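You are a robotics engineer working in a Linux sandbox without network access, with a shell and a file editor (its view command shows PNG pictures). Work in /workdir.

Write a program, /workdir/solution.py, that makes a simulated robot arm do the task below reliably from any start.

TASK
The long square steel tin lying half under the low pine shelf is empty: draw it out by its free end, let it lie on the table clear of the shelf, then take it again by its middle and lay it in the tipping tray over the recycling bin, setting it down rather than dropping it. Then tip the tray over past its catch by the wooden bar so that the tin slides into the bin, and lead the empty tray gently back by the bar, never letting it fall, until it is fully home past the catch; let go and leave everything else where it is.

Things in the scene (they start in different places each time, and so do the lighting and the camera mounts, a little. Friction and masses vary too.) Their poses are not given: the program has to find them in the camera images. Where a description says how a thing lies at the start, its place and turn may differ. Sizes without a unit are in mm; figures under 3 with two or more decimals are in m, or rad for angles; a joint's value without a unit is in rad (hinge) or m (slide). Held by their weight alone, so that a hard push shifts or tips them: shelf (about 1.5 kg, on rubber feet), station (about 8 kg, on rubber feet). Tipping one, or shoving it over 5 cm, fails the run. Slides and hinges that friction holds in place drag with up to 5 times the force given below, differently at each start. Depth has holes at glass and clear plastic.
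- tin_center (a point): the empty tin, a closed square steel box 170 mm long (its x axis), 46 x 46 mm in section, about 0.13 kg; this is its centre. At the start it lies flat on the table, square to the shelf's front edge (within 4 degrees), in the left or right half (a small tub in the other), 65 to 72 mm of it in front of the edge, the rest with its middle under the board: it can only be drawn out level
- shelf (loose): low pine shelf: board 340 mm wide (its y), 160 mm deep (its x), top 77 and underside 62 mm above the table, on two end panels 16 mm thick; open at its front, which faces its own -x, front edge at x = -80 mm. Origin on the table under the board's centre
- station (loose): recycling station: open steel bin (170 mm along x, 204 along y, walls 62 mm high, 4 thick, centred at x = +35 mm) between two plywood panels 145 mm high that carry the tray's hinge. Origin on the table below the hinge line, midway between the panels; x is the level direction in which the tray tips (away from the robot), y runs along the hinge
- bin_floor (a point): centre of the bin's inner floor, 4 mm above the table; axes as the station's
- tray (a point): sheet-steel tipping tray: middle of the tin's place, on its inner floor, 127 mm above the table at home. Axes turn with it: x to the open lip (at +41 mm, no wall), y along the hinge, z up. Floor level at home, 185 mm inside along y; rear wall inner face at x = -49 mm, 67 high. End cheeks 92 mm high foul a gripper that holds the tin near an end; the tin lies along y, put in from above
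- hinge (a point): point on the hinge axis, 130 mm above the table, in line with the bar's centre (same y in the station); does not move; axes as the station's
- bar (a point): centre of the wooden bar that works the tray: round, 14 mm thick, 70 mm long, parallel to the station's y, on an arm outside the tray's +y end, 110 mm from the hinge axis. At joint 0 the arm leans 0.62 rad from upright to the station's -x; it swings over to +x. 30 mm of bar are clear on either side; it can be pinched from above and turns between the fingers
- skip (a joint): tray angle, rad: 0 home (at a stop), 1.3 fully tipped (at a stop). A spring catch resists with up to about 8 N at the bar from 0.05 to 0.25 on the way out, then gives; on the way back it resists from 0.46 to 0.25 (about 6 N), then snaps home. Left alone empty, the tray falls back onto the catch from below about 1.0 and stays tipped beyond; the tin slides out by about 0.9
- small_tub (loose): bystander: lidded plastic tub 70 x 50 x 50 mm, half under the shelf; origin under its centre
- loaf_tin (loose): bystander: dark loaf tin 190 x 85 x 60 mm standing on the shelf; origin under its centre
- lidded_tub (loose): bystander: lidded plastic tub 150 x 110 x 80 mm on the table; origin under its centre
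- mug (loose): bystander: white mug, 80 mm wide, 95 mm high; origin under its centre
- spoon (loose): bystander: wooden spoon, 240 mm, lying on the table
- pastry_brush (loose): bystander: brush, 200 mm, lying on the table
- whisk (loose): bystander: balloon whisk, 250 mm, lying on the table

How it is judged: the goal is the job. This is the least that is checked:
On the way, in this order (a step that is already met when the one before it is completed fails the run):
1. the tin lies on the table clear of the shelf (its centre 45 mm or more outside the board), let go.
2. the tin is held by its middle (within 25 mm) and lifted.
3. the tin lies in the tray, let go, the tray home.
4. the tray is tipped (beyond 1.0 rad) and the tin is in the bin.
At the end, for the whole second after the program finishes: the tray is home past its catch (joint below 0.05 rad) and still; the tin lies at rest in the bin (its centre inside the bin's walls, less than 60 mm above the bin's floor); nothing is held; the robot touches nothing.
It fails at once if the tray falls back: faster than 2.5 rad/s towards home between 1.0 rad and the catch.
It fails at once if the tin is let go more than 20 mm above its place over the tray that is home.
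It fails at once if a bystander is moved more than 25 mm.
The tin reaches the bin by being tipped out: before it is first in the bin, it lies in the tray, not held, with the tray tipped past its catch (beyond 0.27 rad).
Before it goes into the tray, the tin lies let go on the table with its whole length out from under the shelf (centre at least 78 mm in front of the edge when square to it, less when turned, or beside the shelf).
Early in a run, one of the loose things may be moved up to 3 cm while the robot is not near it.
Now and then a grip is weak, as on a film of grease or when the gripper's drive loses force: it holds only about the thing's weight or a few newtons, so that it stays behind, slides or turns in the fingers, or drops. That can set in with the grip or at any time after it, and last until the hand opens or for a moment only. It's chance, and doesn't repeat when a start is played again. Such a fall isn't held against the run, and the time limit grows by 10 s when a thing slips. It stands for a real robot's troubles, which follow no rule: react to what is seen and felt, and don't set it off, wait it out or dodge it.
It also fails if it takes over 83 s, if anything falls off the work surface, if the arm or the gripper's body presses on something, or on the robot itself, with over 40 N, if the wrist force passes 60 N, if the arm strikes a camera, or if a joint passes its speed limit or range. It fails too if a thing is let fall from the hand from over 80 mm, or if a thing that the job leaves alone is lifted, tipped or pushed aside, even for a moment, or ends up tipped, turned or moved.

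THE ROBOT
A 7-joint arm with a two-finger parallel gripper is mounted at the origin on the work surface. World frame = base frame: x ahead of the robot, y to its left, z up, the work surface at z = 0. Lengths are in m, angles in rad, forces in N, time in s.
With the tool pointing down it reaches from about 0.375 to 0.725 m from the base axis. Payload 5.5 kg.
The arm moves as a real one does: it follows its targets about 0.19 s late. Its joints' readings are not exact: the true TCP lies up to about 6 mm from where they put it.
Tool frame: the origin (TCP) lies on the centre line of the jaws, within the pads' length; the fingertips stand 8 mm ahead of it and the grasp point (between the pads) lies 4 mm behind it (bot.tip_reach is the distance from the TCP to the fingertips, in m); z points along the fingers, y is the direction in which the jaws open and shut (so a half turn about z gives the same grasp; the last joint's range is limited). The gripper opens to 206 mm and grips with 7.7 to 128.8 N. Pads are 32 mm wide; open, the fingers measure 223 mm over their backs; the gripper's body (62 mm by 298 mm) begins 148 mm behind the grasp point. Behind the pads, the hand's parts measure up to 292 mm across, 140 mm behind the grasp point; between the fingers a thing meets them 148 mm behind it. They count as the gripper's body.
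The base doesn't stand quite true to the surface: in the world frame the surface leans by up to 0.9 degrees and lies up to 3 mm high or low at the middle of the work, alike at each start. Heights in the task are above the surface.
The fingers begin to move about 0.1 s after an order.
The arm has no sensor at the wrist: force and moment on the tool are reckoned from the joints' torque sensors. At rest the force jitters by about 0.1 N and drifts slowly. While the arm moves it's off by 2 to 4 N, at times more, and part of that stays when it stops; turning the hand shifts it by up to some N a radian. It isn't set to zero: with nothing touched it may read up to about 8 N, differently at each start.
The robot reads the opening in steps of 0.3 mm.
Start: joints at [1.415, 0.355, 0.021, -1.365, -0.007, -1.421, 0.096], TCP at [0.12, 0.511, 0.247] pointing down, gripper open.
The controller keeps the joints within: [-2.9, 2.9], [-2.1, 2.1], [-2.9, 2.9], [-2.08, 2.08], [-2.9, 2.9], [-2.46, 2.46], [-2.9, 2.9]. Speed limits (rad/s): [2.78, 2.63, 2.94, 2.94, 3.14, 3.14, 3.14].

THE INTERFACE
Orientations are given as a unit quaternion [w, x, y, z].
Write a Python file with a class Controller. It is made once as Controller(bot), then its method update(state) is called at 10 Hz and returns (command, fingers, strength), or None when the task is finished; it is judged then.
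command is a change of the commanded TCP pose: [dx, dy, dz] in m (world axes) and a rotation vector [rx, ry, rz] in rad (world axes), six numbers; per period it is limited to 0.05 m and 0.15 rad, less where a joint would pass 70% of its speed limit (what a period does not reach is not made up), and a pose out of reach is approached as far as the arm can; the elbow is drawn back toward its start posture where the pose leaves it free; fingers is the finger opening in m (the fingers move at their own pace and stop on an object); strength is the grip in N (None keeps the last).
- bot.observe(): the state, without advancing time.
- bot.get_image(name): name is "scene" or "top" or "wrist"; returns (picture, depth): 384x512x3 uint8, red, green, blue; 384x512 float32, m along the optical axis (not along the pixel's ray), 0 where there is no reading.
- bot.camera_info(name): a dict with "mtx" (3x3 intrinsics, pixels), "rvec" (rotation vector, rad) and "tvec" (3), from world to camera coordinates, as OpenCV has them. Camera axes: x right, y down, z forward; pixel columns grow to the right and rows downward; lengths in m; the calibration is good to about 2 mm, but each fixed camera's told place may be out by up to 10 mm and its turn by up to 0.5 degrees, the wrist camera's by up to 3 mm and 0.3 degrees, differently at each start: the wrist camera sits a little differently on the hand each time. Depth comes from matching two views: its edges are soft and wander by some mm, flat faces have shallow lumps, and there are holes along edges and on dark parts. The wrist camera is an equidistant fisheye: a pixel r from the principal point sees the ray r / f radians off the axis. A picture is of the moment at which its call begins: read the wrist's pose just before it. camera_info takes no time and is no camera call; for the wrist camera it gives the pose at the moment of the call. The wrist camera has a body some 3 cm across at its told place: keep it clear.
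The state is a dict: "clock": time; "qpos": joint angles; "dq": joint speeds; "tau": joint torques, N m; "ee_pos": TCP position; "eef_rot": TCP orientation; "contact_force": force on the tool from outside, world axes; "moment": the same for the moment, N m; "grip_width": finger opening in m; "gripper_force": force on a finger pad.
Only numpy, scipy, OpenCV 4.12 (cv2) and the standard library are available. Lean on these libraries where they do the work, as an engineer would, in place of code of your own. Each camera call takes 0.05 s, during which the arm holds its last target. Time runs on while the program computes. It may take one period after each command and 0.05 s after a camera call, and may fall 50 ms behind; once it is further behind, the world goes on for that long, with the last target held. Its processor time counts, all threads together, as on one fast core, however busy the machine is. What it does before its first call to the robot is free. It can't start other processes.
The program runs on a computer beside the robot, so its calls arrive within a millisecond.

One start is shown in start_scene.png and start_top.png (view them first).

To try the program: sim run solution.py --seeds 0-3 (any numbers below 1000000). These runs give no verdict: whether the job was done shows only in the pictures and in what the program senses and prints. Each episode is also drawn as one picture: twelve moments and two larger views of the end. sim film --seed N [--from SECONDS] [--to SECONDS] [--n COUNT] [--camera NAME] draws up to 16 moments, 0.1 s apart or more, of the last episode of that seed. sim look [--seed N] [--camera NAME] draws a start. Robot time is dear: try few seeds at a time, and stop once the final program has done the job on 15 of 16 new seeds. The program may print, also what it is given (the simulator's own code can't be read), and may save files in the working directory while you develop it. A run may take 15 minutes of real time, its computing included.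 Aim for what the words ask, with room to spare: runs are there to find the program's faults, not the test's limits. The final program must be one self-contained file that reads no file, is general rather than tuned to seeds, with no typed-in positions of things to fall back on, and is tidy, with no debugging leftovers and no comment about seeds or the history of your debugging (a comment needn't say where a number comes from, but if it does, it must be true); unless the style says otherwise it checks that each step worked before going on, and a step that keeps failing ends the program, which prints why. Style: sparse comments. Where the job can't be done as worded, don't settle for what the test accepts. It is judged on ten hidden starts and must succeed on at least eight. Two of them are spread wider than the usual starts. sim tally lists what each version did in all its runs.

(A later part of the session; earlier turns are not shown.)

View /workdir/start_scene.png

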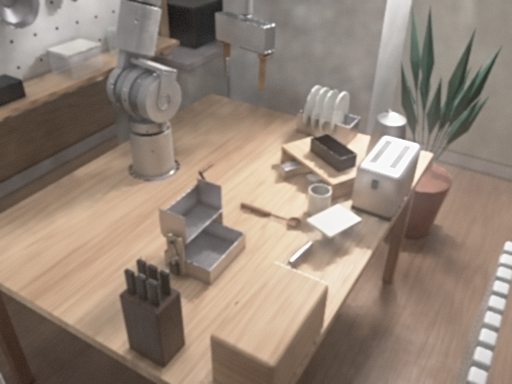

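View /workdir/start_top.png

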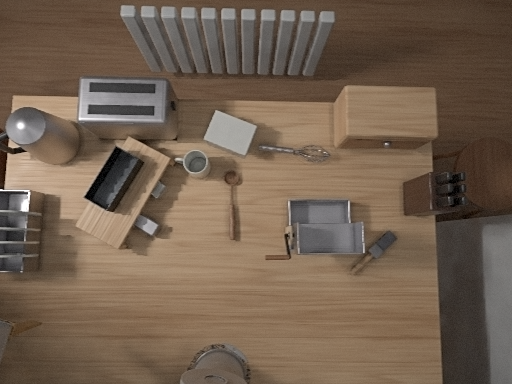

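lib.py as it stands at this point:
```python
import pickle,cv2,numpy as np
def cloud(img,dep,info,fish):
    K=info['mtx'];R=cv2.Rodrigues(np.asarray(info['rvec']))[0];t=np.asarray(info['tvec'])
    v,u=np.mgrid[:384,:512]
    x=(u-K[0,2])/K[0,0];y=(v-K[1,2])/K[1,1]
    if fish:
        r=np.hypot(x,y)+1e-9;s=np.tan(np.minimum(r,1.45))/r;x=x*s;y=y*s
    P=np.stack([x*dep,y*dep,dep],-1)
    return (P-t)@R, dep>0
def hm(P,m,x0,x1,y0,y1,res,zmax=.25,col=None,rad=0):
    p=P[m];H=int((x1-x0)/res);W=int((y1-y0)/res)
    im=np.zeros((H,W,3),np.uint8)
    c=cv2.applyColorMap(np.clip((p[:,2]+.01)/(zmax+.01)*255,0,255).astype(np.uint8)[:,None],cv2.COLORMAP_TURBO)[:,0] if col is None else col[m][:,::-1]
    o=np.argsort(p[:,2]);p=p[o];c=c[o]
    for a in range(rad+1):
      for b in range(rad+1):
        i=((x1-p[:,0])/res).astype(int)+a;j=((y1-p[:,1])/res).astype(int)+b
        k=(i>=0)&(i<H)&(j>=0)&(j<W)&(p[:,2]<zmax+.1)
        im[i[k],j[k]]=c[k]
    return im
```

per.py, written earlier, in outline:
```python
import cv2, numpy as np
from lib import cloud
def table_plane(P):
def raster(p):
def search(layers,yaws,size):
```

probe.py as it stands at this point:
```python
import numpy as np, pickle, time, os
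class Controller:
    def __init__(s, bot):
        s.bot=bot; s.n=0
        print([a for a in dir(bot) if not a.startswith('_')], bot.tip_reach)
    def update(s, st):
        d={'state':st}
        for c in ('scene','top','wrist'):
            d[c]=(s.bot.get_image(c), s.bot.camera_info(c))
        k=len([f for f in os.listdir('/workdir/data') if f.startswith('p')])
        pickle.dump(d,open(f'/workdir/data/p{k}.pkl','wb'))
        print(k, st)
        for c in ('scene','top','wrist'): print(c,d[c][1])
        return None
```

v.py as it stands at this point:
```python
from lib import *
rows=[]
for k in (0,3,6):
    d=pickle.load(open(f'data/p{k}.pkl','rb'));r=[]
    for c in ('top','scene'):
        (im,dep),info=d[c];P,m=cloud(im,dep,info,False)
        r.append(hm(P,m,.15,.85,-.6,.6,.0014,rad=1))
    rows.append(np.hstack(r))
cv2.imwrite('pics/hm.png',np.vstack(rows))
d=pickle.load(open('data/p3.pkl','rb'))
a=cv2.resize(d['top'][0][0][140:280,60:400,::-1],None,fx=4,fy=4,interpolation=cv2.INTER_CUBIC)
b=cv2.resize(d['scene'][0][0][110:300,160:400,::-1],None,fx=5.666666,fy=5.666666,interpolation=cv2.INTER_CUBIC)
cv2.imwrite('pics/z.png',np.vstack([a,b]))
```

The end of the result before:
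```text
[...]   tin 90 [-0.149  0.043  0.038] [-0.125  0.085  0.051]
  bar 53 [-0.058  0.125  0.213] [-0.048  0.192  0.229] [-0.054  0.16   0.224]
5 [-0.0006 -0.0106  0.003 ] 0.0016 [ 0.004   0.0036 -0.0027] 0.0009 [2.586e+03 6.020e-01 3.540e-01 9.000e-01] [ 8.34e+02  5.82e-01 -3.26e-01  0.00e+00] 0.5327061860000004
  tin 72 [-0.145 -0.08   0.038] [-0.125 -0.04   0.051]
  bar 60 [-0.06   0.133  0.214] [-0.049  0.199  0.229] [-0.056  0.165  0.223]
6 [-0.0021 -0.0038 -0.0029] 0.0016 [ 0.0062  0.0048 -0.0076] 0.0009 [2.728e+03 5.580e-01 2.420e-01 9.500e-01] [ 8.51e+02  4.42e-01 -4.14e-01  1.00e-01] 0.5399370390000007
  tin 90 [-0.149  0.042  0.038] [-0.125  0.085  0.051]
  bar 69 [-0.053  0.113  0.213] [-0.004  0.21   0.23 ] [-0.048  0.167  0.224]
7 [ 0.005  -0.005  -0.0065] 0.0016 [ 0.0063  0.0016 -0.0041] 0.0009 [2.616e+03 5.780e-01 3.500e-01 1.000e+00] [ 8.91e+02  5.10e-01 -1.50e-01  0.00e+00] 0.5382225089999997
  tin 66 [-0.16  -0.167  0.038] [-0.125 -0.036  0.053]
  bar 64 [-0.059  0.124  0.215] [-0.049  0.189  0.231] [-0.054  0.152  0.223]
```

```bash
cd /workdir; cat > probe2.py <<'E'
import numpy as np, pickle, os, sys, cv2
from scipy.spatial.transform import Rotation as Rot
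E
sed -n '/^def cloud/,/return (P-t)/p' lib.py >> probe2.py; sed -n '/^def table_plane/,/^box=/p' per.py >> probe2.py
cat >> probe2.py <<'E'
def down(yaw): return Rot.from_euler('z',yaw)*Rot.from_euler('x',np.pi)
class Controller:
    def __init__(s, bot):
        s.bot=bot; s.g=s.run(); s.log=[]; s.shots={}; s.f=.2
    def update(s, st):
        s.st=st
        if not s.log:
            s.p=st['ee_pos'].copy(); s.R=Rot.from_quat(st['eef_rot'],scalar_first=True)
        s.log.append((st,s.p.copy(),s.R.as_quat(),s.f))
        try: p,R=next(s.g)
        except StopIteration:
            k=len([f for f in os.listdir('/workdir/data') if f.startswith('q')])
            pickle.dump((s.log,s.shots),open(f'/workdir/data/q{k}.pkl','wb')); return None
        c=np.r_[p-s.p,(R*s.R.inv()).as_rotvec()]; s.p=p;s.R=R
        return c,s.f,30
    def move(s,p,R,v=.3,w=.9,wait=6):
        p=np.array(p);p0=s.p.copy();R0=s.R;r=(R*R0.inv()).as_rotvec()
        n=int(max(np.linalg.norm(p-p0)/v,np.linalg.norm(r)/w,.3)*15)+1
        for i in range(1,n+1):
            a=i/n;a=a*a*(3-2*a)
            yield p0+(p-p0)*a,Rot.from_rotvec(r*a)*R0
        for i in range(wait): yield s.p,s.R
    def shot(s,n,cams=('wrist',)):
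        for c in cams:
            st=s.bot.observe();i=s.bot.camera_info(c);s.shots[n+'_'+c]=(s.bot.get_image(c),i,st)
        print(n,np.round(s.st['ee_pos']-s.p,4),np.round(s.st['qpos'],2),np.round(s.st['contact_force'],1),s.st['grip_width'])
    def run(s):
        s.shot('start',('top',));(im,dep),info,_=s.shots['start_top']
        P,m=cloud(im,dep,info,False);P=P[m];c,_=table_plane(P);P[:,2]-=P[:,:2]@c[:2]+c[2]
        band=lambda z,w:raster(P[np.abs(P[:,2]-z)<w])
        sh=search([(band(.077,.008),lambda u,v:2.*box(u,v,.08,.17)-box(u,v,.1,.19))],np.arange(0,np.pi,.05),.22)
        tr=search([(band(.127,.006),lambda u,v:2.*box(u,v,.045,.092)-box(u,v,.065,.112))],np.arange(-1.5,1.5,.05),.14)
        RR=lambda q:np.array([[np.cos(q[3]),-np.sin(q[3])],[np.sin(q[3]),np.cos(q[3])]])
        L=np.c_[(P[:,:2]-sh[1:3])@RR(sh),P[:,2]];t=L[(np.abs(L[:,2]-.046)<.008)&(L[:,0]<-.125)&(L[:,0]>-.17)&(np.abs(L[:,1])<.17)]
        y=np.median(t[:,1])
        W=lambda q,a,b,z:np.r_[RR(q)@[a,b]+q[1:3],z]
        s.f=.12
        yield from s.move(W(sh,-.15,y,.2),down(sh[3]));s.shot('tin20')
        yield from s.move(W(sh,-.15,y,.11),down(sh[3]));s.shot('tin11',('wrist','scene','top'))
        s.f=.046
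        yield from s.move(W(sh,-.25,y,.08),down(sh[3]));s.shot('pull',('wrist','scene','top'))
        s.f=.12
        yield from s.move(W(sh,-.25,y,.3),down(sh[3]));s.shot('up')
        yield from s.move(W(tr,0,-.04,.3),down(tr[3]+np.pi/2));s.shot('tray30',('wrist','scene','top'))
        s.f=.046
        yield from s.move(W(tr,0,0,.26),down(tr[3]+np.pi/2));s.shot('tray26')
        s.f=.08
        yield from s.move(W(tr,-.053,.15,.27),down(tr[3]+np.pi/2));s.shot('bar',('wrist','scene'))
E
sim run probe2.py --seeds 4-4; sim run probe2.py --seeds 5-5
cat > v.py <<'E'
from lib import *
log,S=pickle.load(open('data/q0.pkl','rb'))
a=[];b=[]
for n,((im,dep),info,st) in S.items():
    if 'wrist' not in n or n=='up_wrist':continue
    P,m=cloud(im,dep,info,True)
    c=cv2.applyColorMap(np.clip((P[...,2]+.01)/.3*255,0,255).astype(np.uint8),cv2.COLORMAP_TURBO)*m[...,None]
    a.append(im[...,::-1]);b.append(c)
cv2.imwrite('pics/w.png',np.vstack([np.hstack(a[:3]),np.hstack(b[:3]),np.hstack(a[3:]),np.hstack(b[3:])]))
E
python3 v.py; ls pics
```

View /workdir/pics/w.png

```text
seed 4: ran (14.74 s, 0.39 s of it while the program computed)
  peaks (forces smoothed over 0.04 s; joint_speed as a share of its limit): {'wrist_N': 2.69, 'joint_speed': 0.33}
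  printed:
    start [0. 0. 0.] [ 1.42  0.36  0.02 -1.37 -0.01 -1.42  0.1 ] [-4.  -1.1 -0.8] 0.205457
    tin20 [ 0.0009  0.0019 -0.0003] [ 0.72  0.34 -0.2  -1.54  0.07 -1.27 -0.39] [-3.4  0.9 -0.5] 0.12004999999999999
    tin11 [0.0005 0.0014 0.0014] [ 0.69  0.41 -0.16 -1.7   0.07 -1.03 -0.39] [-3.  -0.1 -0.5] 0.12004999999999999
    pull [0.0015 0.0013 0.0007] [ 0.67  0.3  -0.22 -1.98  0.08 -0.87 -0.49] [-2.7  1.3 -0.2] 0.045961999999999996
    up [-0.0002  0.0002 -0.0001] [ 0.65  0.09 -0.17 -1.57  0.02 -1.49 -0.42] [-2.2  1.1 -1.9] 0.12004999999999999
    tray30 [ 0.0013  0.0005 -0.0002] [-0.41  0.54 -0.01 -0.93  0.01 -1.67 -1.84] [-3.5 -0.1  0.3] 0.12004999999999999
    tray26 [0.0011 0.0024 0.0005] [-0.35  0.5   0.01 -1.11 -0.   -1.54 -1.77] [-1.5  0.1 -0.8] 0.045961999999999996
    bar [ 0.0001 -0.0012  0.0004] [-0.1   0.32  0.02 -1.35 -0.   -1.47 -1.5 ] [-2.7  0.   0.3] 0.079919
seed 4 drawn, picture: /workdir/pics/film_9_4.png
1 run
seed 5: ran (15.34 s, 0.39 s of it while the program computed)
  peaks (forces smoothed over 0.04 s; joint_speed as a share of its limit): {'wrist_N': 2.3, 'joint_speed': 0.35}
  printed:
    start [0. 0. 0.] [ 1.42  0.36  0.02 -1.37 -0.01 -1.42  0.1 ] [-0.3 -2.  -0.6] 0.205457
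    tin20 [ 0.0011  0.0018 -0.0003] [ 0.65  0.29 -0.25 -1.61  0.07 -1.25 -0.56] [ 0.9 -2.9 -1.3] 0.12004999999999999
    tin11 [0.0006 0.0013 0.0013] [ 0.61  0.36 -0.2  -1.78  0.08 -1.01 -0.57] [ 1.8 -3.9  0.8] 0.12004999999999999
    pull [0.0014 0.001  0.0007] [ 0.55  0.28 -0.26 -2.01  0.09 -0.86 -0.72] [ 2.3 -4.2 -1.2] 0.045961999999999996
    up [-0.0003  0.0002 -0.0002] [ 0.53  0.05 -0.21 -1.6   0.01 -1.49 -0.63] [ 0.8 -2.6 -1.6] 0.12004999999999999
    tray30 [ 0.0011  0.0001 -0.0002] [-0.73  0.63  0.03 -0.77 -0.02 -1.74 -2.33] [ 0.8 -3.4  0.6] 0.12004999999999999
    tray26 [0.0009 0.0013 0.0004] [-0.69  0.54  0.02 -1.04 -0.01 -1.56 -2.29] [ 0.4 -2.8 -1.1] 0.045961999999999996
    bar [ 0.0001 -0.0006  0.0002] [-0.48  0.23 -0.04 -1.47  0.01 -1.44 -2.14] [ 0.1 -3.5 -1. ] 0.079919
seed 5 drawn, picture: /workdir/pics/film_10_5.png
1 run
all_scene.png
all_top.png
all_wrist.png
film_10_5.png
film_9_4.png
hm.png
w.png
z.png
```

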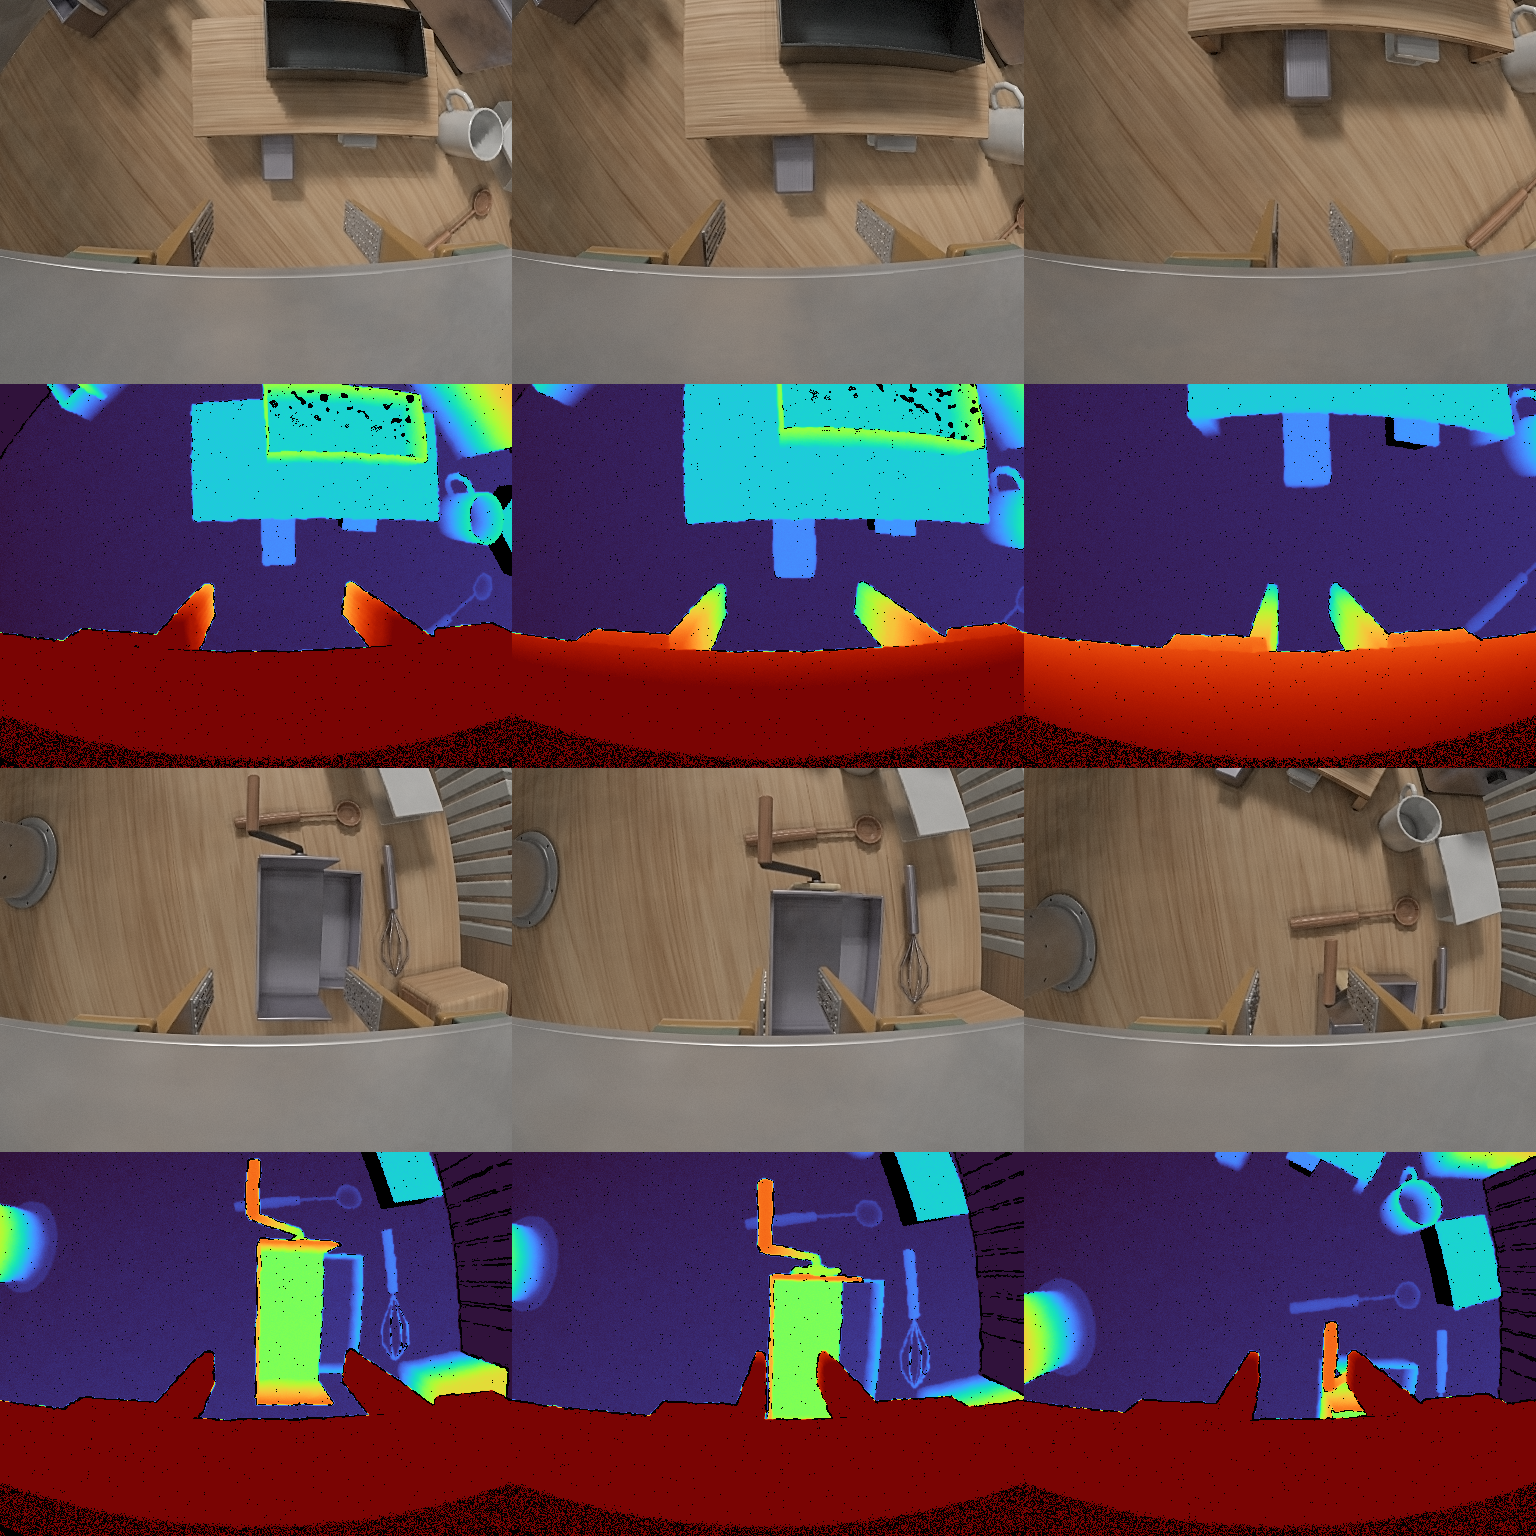

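```bash
cd /workdir; cat > v.py <<'E'
from lib import *
from per import table_plane
from scipy.spatial.transform import Rotation as Rot
from scipy.optimize import least_squares
def scat(a,b,c,ar,br,res=.0005):
    im=np.full((int((br[1]-br[0])/res),int((ar[1]-ar[0])/res),3),255,np.uint8)
    for x in np.arange(np.ceil(ar[0]*100)/100,ar[1],.01): j=int(round((x-ar[0])/res)); im[:,min(j,im.shape[1]-1)]=150 if abs(round(x*100))%5==0 else 230
    for x in np.arange(np.ceil(br[0]*100)/100,br[1],.01): j=int(round((br[1]-x)/res)); im[min(j,im.shape[0]-1)]=150 if abs(round(x*100))%5==0 else 230
    i=((br[1]-b)/res).astype(int);j=((a-ar[0])/res).astype(int);k=(i>=0)&(i<im.shape[0]-1)&(j>=0)&(j<im.shape[1]-1)
    col=cv2.applyColorMap(np.clip(c*255,0,255).astype(np.uint8)[:,None],cv2.COLORMAP_TURBO)[:,0]
    for d in (0,1):
      for e in (0,1): im[i[k]+d,j[k]+e]=col[k]
    return im
if __name__=='__main__':
  rows=[]
  for q in (0,1):
    log,S=pickle.load(open(f'data/q{q}.pkl','rb'))
    r=[]
    for n in ('tin20_wrist','pull_wrist'):
        (im,dep),info,st=S[n];P,m=cloud(im,dep,info,True);R=Rot.from_quat(st['eef_rot'],scalar_first=True).as_matrix()
        T=(P[m]-st['ee_pos'])@R;T=T[(T[:,2]<.02)&(np.abs(T[:,0])<.04)]
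        Rm=cv2.Rodrigues(info['rvec'])[0];print('cam',((-Rm.T@info['tvec']-st['ee_pos'])@R).round(4),(Rm@R).round(3))
        r.append(scat(T[:,1],-T[:,2],T[:,0]/.06+.5,(-.15,.15),(-.02,.2)))
    r.append(scat(T[:,0],-T[:,2],T[:,1]/.1+.5,(-.05,.05),(-.02,.2)))
    rows.append(np.hstack(r))
    for n,((im,dep),info,st) in S.items():
        P,m=cloud(im,dep,info,'wrist' in n);c,s=table_plane(P[m]);print(n,c.round(4),(c@[.5,0,1]).round(4),(c@[.4,.2,1]).round(4),s.round(4))
  cv2.imwrite('pics/f.png',np.vstack(rows))
  def fk(q,a):
    T=np.eye(4)
    def mv(ax,ang,z):
        M=np.eye(4);M[:3,:3]=Rot.from_euler(ax,ang).as_matrix();M[2,3]=z;return M
    for ax,sg,qq,z in zip('zyzyzyz',(1,1,1,-1,1,-1,1),q,(0,a[0],0,a[1],0,a[2],0)): T=T@mv(ax,sg*qq,z)
    return T[:3,3]+T[:3,2]*a[3]
  L=[l[0] for l in log[::3]]
  f=lambda a:np.concatenate([fk(s['qpos'],a)-s['ee_pos'] for s in L])
  o=least_squares(f,[.36,.4,.4,.4]);print(o.x,np.abs(o.fun).max())
  for l in log[55:85]:print(round(l[0]['clock'],2),l[1].round(4),((l[0]['ee_pos']-l[1])*1000).round(1),l[0]['contact_force'].round(1),l[3],l[0]['grip_width'])
  for l in log[:16]:print(round(l[0]['clock'],2),l[3],l[0]['grip_width'])
E
python3 v.py
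```

View /workdir/pics/f.png

View /workdir/pics/film_10_5.png

```text
cam [ 0.0755 -0.0191 -0.248 ] [[-0.001  1.     0.   ]
 [-0.979 -0.001 -0.204]
 [-0.204 -0.     0.979]]
cam [ 0.0755 -0.0191 -0.248 ] [[-0.001  1.     0.   ]
 [-0.979 -0.001 -0.204]
 [-0.204 -0.     0.979]]
start_top [-0.0045 -0.0038 -0.0058] -0.008 -0.0083 0.0016
tin20_wrist [ 0.0076 -0.0049 -0.0049] -0.0011 -0.0028 0.0009
tin11_wrist [ 0.0073 -0.0043 -0.0051] -0.0014 -0.003 0.0008
tin11_scene [-0.0054 -0.003   0.0097] 0.007 0.0069 0.0016
tin11_top [-0.0041 -0.0035 -0.0057] -0.0078 -0.0081 0.0016
pull_wrist [ 0.0067 -0.0048 -0.0044] -0.0011 -0.0027 0.0008
pull_scene [-0.0048 -0.0026  0.0098] 0.0074 0.0073 0.0016
pull_top [-0.0041 -0.0035 -0.0057] -0.0078 -0.0081 0.0016
up_wrist [ 0.0079 -0.0059 -0.0042] -0.0003 -0.0022 0.001
tray30_wrist [ 0.0023 -0.0137 -0.0057] -0.0045 -0.0075 0.001
tray30_scene [-0.0053 -0.003   0.0097] 0.007 0.0069 0.0016
tray30_top [-0.0044 -0.0034 -0.0058] -0.008 -0.0082 0.0016
tray26_wrist [ 0.0031 -0.0134 -0.0057] -0.0042 -0.0072 0.001
bar_wrist [ 0.005  -0.0117 -0.005 ] -0.0025 -0.0054 0.001
bar_scene [-0.0058 -0.0026  0.0098] 0.0069 0.007 0.0016
cam [ 0.0755 -0.0191 -0.248 ] [[-0.001  1.     0.   ]
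 [-0.979 -0.001 -0.204]
 [-0.204 -0.     0.979]]
cam [ 0.0755 -0.0191 -0.248 ] [[-0.001  1.     0.   ]
 [-0.979 -0.001 -0.204]
 [-0.204 -0.     0.979]]
start_top [-0.0024 -0.0039 -0.0027] -0.0039 -0.0045 0.0016
tin20_wrist [ 0.0093 -0.0055 -0.006 ] -0.0014 -0.0034 0.0009
tin11_wrist [ 0.0088 -0.0049 -0.0057] -0.0013 -0.0032 0.0008
tin11_scene [-0.0045 -0.0077  0.0025] 0.0002 -0.0009 0.0016
tin11_top [-0.0021 -0.0037 -0.0028] -0.0039 -0.0044 0.0016
pull_wrist [ 0.0083 -0.0056 -0.005 ] -0.0009 -0.0028 0.0008
pull_scene [-0.005  -0.0079  0.0026] 0.0001 -0.001 0.0016
pull_top [-0.0019 -0.0039 -0.003 ] -0.0039 -0.0045 0.0016
up_wrist [ 0.0091 -0.007  -0.0055] -0.0009 -0.0032 0.001
tray30_wrist [ 0.0002 -0.0131 -0.0065] -0.0064 -0.009 0.001
tray30_scene [-0.005  -0.0074  0.0026] 0.0001 -0.0009 0.0016
tray30_top [-0.0025 -0.004  -0.0026] -0.0039 -0.0044 0.0016
tray26_wrist [ 0.0007 -0.0132 -0.0062] -0.0059 -0.0086 0.001
bar_wrist [ 0.0019 -0.0127 -0.0053] -0.0043 -0.0071 0.001
bar_scene [-0.0046 -0.0071  0.0026] 0.0003 -0.0006 0.0016
[-0.83533692  0.43163279  0.35968122 -0.73374975] 0.05673421758314179
6.29 [0.3628 0.0742 0.0963] [  0.5   0.6 -14.7] [ 4.1 -3.5 -2.4] 0.12 0.061739999999999996
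6.39 [0.3628 0.0742 0.1144] [ -3.7  -0.3 -27.3] [ 0.6 -2.  -3.1] 0.12 0.086093
6.49 [0.3628 0.0742 0.137 ] [ -3.2  -1.1 -36.6] [ 3.2 -2.  -1.8] 0.12 0.111132
6.59 [0.3628 0.0742 0.1628] [ -1.7  -0.6 -43.4] [ 1.7 -3.6 -1.7] 0.12 0.119021
6.69 [0.3628 0.0742 0.19  ] [ -1.1  -0.  -47.9] [ 1.7 -3.4 -0.7] 0.12 0.119707
6.79 [0.3628 0.0742 0.2172] [ -0.5   0.2 -49.6] [ 2.1 -2.8 -1.5] 0.12 0.12004999999999999
6.89 [0.3628 0.0742 0.243 ] [  0.1  -0.8 -48.4] [ 0.3 -2.  -0.8] 0.12 0.12004999999999999
6.99 [0.3628 0.0742 0.2656] [  0.5  -1.4 -44.4] [ 0.7 -2.8 -1.7] 0.12 0.12004999999999999
7.09 [0.3628 0.0742 0.2837] [  0.7   0.2 -37.6] [ 1.  -3.7  0.2] 0.12 0.12004999999999999
7.19 [0.3628 0.0742 0.2957] [  1.    1.1 -28.1] [ 0.9 -2.9  0.4] 0.12 0.12004999999999999
7.29 [0.3628 0.0742 0.3   ] [  1.4   1.2 -15.8] [ 0.3 -3.4 -0.4] 0.12 0.12004999999999999
7.39 [0.3628 0.0742 0.3   ] [ 1.6  1.  -5.5] [ 1.6 -3.6 -0.3] 0.12 0.12004999999999999
7.49 [0.3628 0.0742 0.3   ] [ 0.8  0.5 -1.7] [ 1.4 -2.4 -0.3] 0.12 0.12004999999999999
7.59 [0.3628 0.0742 0.3   ] [-0.6  0.3 -1.4] [ 1.1 -2.4 -1.3] 0.12 0.12004999999999999
7.69 [0.3628 0.0742 0.3   ] [-1.   0.1 -1.2] [ 1.1 -2.6 -1.4] 0.12 0.12004999999999999
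7.79 [0.3628 0.0742 0.3   ] [-0.9  0.1 -0.8] [ 0.7 -2.5 -1.4] 0.12 0.12004999999999999
7.89 [0.3628 0.0742 0.3   ] [-0.3  0.2 -0.2] [ 0.8 -2.6 -1.6] 0.12 0.12004999999999999
8.04 [0.3631 0.0721 0.3   ] [-0.2  2.5  0.4] [ 0.8 -2.3 -1.5] 0.12 0.12004999999999999
8.14 [0.3641 0.066  0.3   ] [-0.8  7.8  0.5] [ 0.4 -1.3 -1.2] 0.12 0.12004999999999999
8.24 [0.3656 0.0561 0.3   ] [-1.8 14.6  0.6] [ 0.5 -1.7 -1.2] 0.12 0.12004999999999999
8.34 [0.3676 0.0429 0.3   ] [-2.8 22.3  0.6] [ 1.1 -0.9  0. ] 0.12 0.12004999999999999
8.44 [0.3701 0.0266 0.3   ] [-3.7 28.4  1. ] [ 1.2 -0.8 -1. ] 0.12 0.12004999999999999
8.54 [0.373  0.0076 0.3   ] [-4.1 32.8  2.3] [ 1.  -0.8  0.2] 0.12 0.12004999999999999
8.64 [ 0.3763 -0.0139  0.3   ] [-4.4 36.5  3.1] [ 1.7 -1.9 -0.1] 0.12 0.12004999999999999
8.74 [ 0.38   -0.0374  0.3   ] [-4.8 40.1  3.2] [ 0.6 -1.8 -0.7] 0.12 0.12004999999999999
8.84 [ 0.3838 -0.0627  0.3   ] [-5.3 43.9  3.1] [ 1.1 -2.3  0.8] 0.12 0.12004999999999999
8.94 [ 0.388  -0.0894  0.3   ] [-6.  47.   3.1] [ 0.6 -1.9 -0.7] 0.12 0.12004999999999999
9.04 [ 0.3922 -0.1173  0.3   ] [-6.3 49.5  3.2] [ 0.6 -0.8 -0.1] 0.12 0.12004999999999999
9.14 [ 0.3967 -0.146   0.3   ] [-6.6 51.4  3.3] [ 1.4 -1.9  0.7] 0.12 0.12004999999999999
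9.24 [ 0.4011 -0.1752  0.3   ] [-6.9 52.7  3.4] [ 1.1 -2.4  1.2] 0.12 0.12004999999999999
0.0 0.2 0.205457
0.54 0.12 0.205457
0.64 0.12 0.189679
0.74 0.12 0.165326
0.84 0.12 0.13994399999999999
0.94 0.12 0.122794
1.04 0.12 0.120393
1.14 0.12 0.12004999999999999
1.24 0.12 0.12004999999999999
1.34 0.12 0.12004999999999999
1.44 0.12 0.12004999999999999
1.54 0.12 0.12004999999999999
1.64 0.12 0.12004999999999999
1.74 0.12 0.12004999999999999
1.84 0.12 0.12004999999999999
1.94 0.12 0.12004999999999999
```

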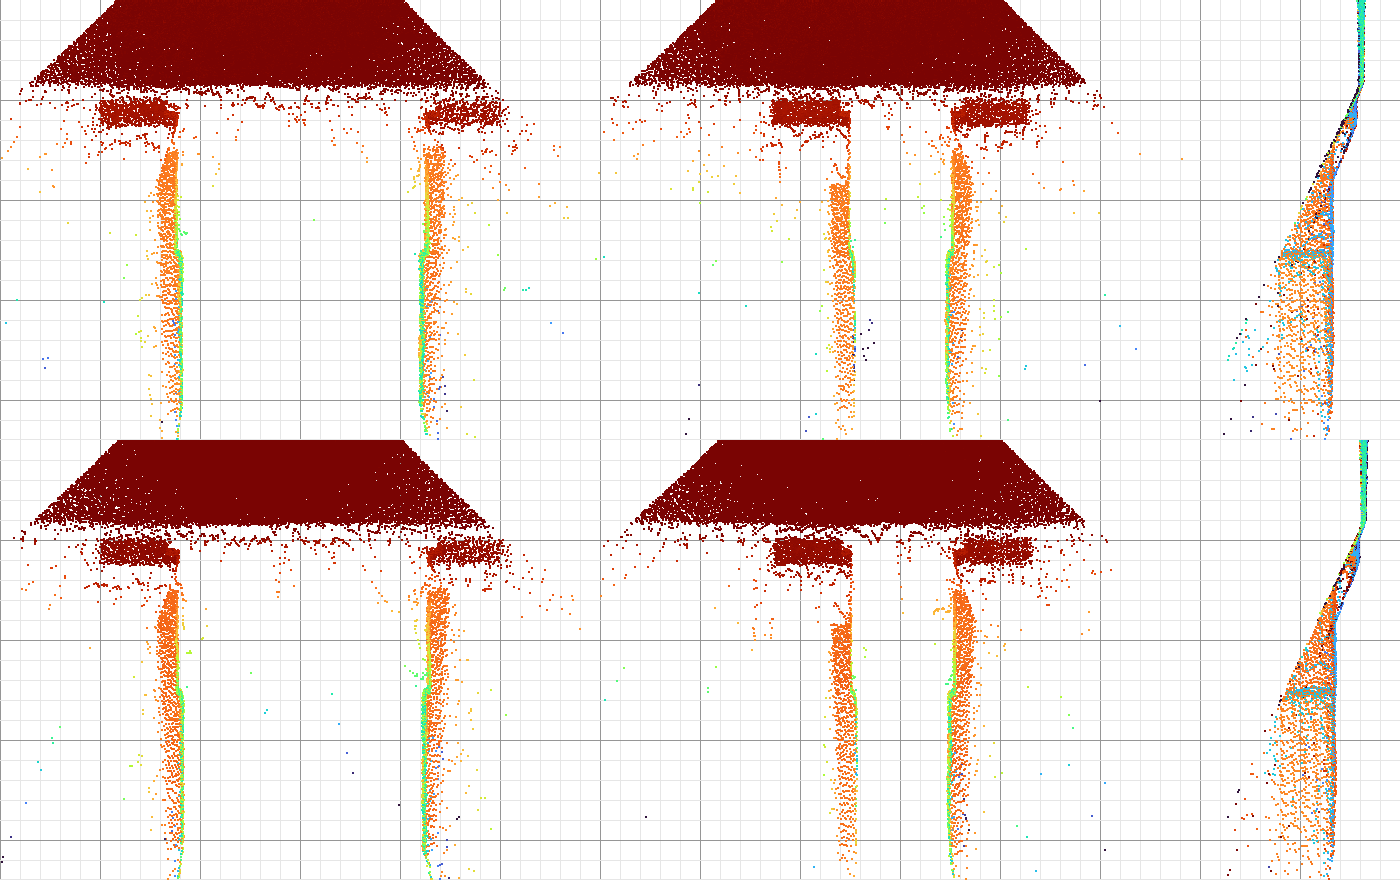

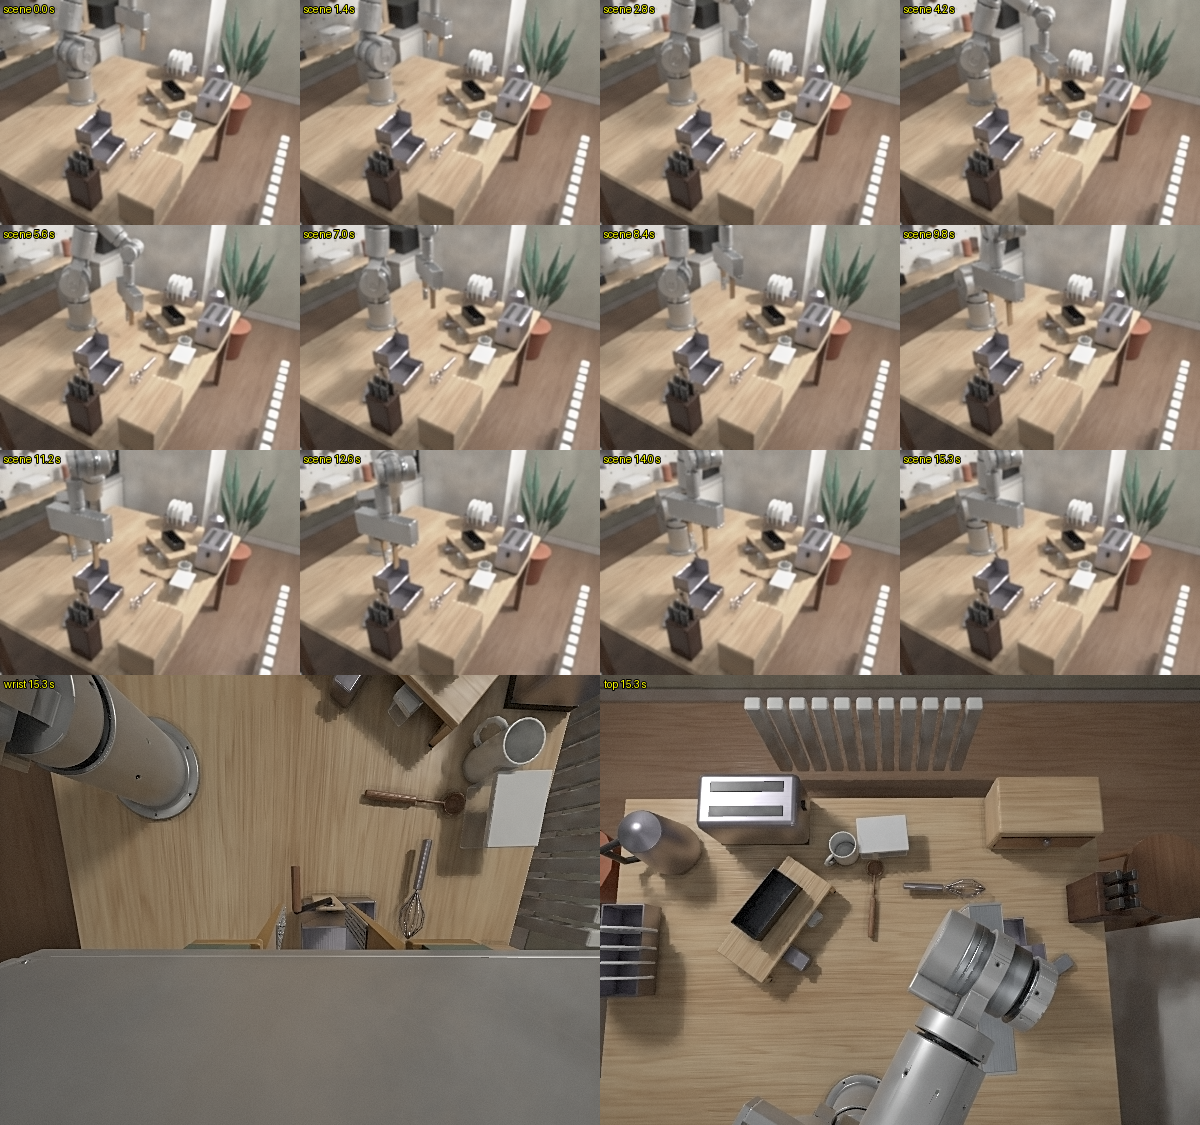

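```bash
cd /workdir; cat > v2.py <<'E'
from v import *
from per import *
import itertools
logs=[pickle.load(open(f'data/q{q}.pkl','rb')) for q in (0,1)]
L=[l[0] for lg,_ in logs for l in lg[::4]]
Q=np.array([s['qpos'] for s in L]);X=np.array([s['ee_pos'] for s in L]);RR=Rot.from_quat([s['eef_rot'] for s in L],scalar_first=True)
for sg in itertools.product((1,-1),repeat=3):
    sgn=(1,1,sg[0],-1,sg[1],-1,sg[2]);R=Rot.identity(len(Q));cols=[];Rs=[]
    for i,ax in enumerate('zyzyzyz'):
        R=R*Rot.from_euler(ax,sgn[i]*Q[:,i]);Rs.append(R.as_matrix())
    e=(R.inv()*RR).as_rotvec()
    A=np.stack([np.tile([0,0,1.],(len(Q),1)),Rs[0][:,:,0],Rs[0][:,:,1],Rs[2][:,:,2],Rs[2][:,:,0],Rs[2][:,:,1],Rs[3][:,:,2],Rs[3][:,:,0],Rs[4][:,:,1]],-1).reshape(-1,9)
    c=np.linalg.lstsq(A,X.ravel(),rcond=None)[0]
    print(sg,(R.inv()*RR).magnitude().std().round(4),c.round(4),np.abs(A@c-X.ravel()).max().round(4))
rows=[]
for lg,S in logs:
    (im,dep),info,st=S['tray30_wrist'];P,m=cloud(im,dep,info,True);P=P[m];c,_=table_plane(P)
    n=np.r_[-c[:2],1];n/=np.linalg.norm(n);Rl=Rot.align_vectors([[0,0,1]],[n])[0];P=Rl.apply(P-[0,0,c[2]])
    tr=search([(raster(P[np.abs(P[:,2]-.127)<.005]),lambda u,v:2.*box(u,v,.045,.092)-box(u,v,.065,.112))],np.arange(-.5,.5,.02),.14)
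    T=Rot.from_euler('z',-tr[3]).apply(P-[tr[1],tr[2],0]);T=T[(T[:,2]>.02)&(T[:,2]<.26)&(np.abs(T[:,0])<.14)&(np.abs(T[:,1])<.22)]
    rows.append(np.hstack([scat(T[:,1],T[:,0],T[:,2]/.25,(-.13,.22),(-.1,.15)),scat(T[:,1],T[:,2],T[:,0]/.2+.5,(-.13,.22),(0,.25)),scat(T[:,0],T[:,2],T[:,1]/.4+.4,(-.1,.14),(0,.25))]))
cv2.imwrite('pics/f.png',np.vstack(rows))
E
python3 v2.py
```

View /workdir/pics/f.png

```text
(1, 1, 1) 0.0 [-1.244e-01 -4.000e-04  8.820e-02  4.588e-01 -5.000e-04 -7.700e-02
  3.660e-01  4.400e-03 -5.780e-02] 0.0057
(1, 1, -1) 0.837 [-1.244e-01 -4.000e-04  8.820e-02  4.588e-01 -5.000e-04 -7.700e-02
  3.660e-01  4.400e-03 -5.780e-02] 0.0057
(1, -1, 1) 0.0365 [-1.247e-01  1.000e-04  8.800e-02  4.589e-01 -9.000e-04 -1.928e-01
  3.658e-01  4.400e-03  5.820e-02] 0.0057
(1, -1, -1) 0.8458 [-1.247e-01  1.000e-04  8.800e-02  4.589e-01 -9.000e-04 -1.928e-01
  3.658e-01  4.400e-03  5.820e-02] 0.0057
(-1, 1, 1) 0.1948 [-0.2287  0.365  -0.3201  0.4325 -0.2054  0.9692  0.198  -0.0503 -0.7389] 0.0609
(-1, 1, -1) 0.9377 [-0.2287  0.365  -0.3201  0.4325 -0.2054  0.9692  0.198  -0.0503 -0.7389] 0.0609
(-1, -1, 1) 0.217 [-0.2261  0.3634 -0.327   0.4303 -0.198  -0.5689  0.1941 -0.0536  0.8077] 0.0613
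(-1, -1, -1) 0.9616 [-0.2261  0.3634 -0.327   0.4303 -0.198  -0.5689  0.1941 -0.0536  0.8077] 0.0613
```

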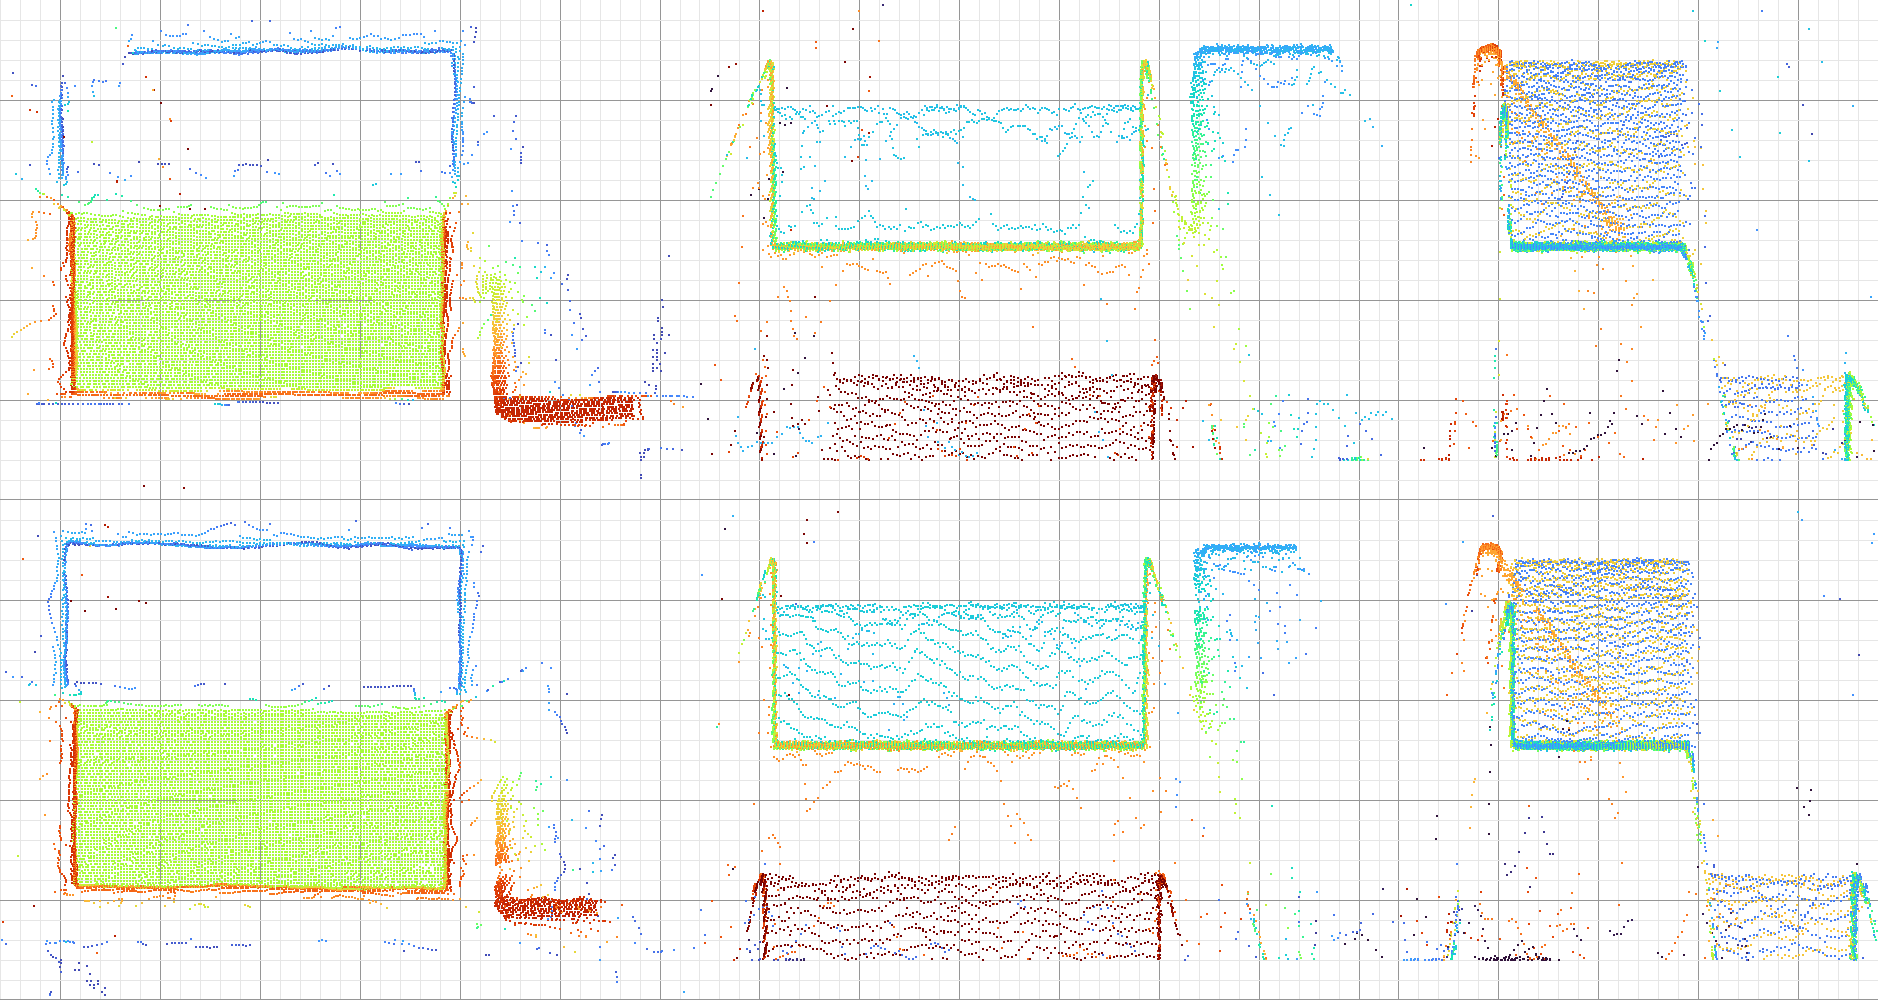

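```bash
cd /workdir; cat > v3.py <<'E'
from per import *
from lib import *
ims=[]
for k in range(8):
    d=pickle.load(open(f'data/p{k}.pkl','rb'));(im,dep),info=d['top'];P,m=cloud(im,dep,info,False)
    c,s=table_plane(P[m]);P[...,2]-=P[...,:2]@c[:2]+c[2];p=P[m]
    sh=search([(raster(p[np.abs(p[:,2]-.077)<.008]),lambda u,v:2.*box(u,v,.08,.17)-box(u,v,.1,.19))],np.arange(.5,1.5,.02),.22)
    R=np.array([[np.cos(sh[3]),-np.sin(sh[3])],[np.sin(sh[3]),np.cos(sh[3])]]);P[...,:2]=(P[...,:2]-sh[1:3])@R
    L=P[m];t=L[(np.abs(L[:,2]-.046)<.008)&(L[:,0]<-.125)&(L[:,0]>-.17)&(np.abs(L[:,1])<.12)];y=np.median(t[:,1])
    a=hm(P,m,-.4,.1,-.22,.22,.001,zmax=.06,rad=3)
    px=lambda x,y:(int((.22-y)*1000),int((.1-x)*1000))
    cv2.rectangle(a,px(-.1,y+.023),px(-.27,y-.023),(255,255,255),1)
    b=R.T@-np.array(sh[1:3]);cv2.circle(a,px(*b),375,(0,255,255),1)
    cv2.putText(a,str(k),(5,20),0,.7,(255,255,255),2);ims.append(a)
cv2.imwrite('pics/f.png',np.vstack([np.hstack(ims[:4]),np.hstack(ims[4:])]))
E
python3 v3.py; sim look --seed 20 --camera top; sim tally
```

View /workdir/pics/f.png

```text
picture: /workdir/pics/look_1.png
version 1, probe.py: 8 runs, on seeds 0-7; peak wrist force 0 N, highest fall 0 mm, largest shift of a thing to be left alone 0 mm
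version 2, probe2.py: 2 runs, on seeds 4-5; peak wrist force 3 N, highest fall 0 mm, largest shift of a thing to be left alone 0 mm
The program as it stands hasn't run.
```

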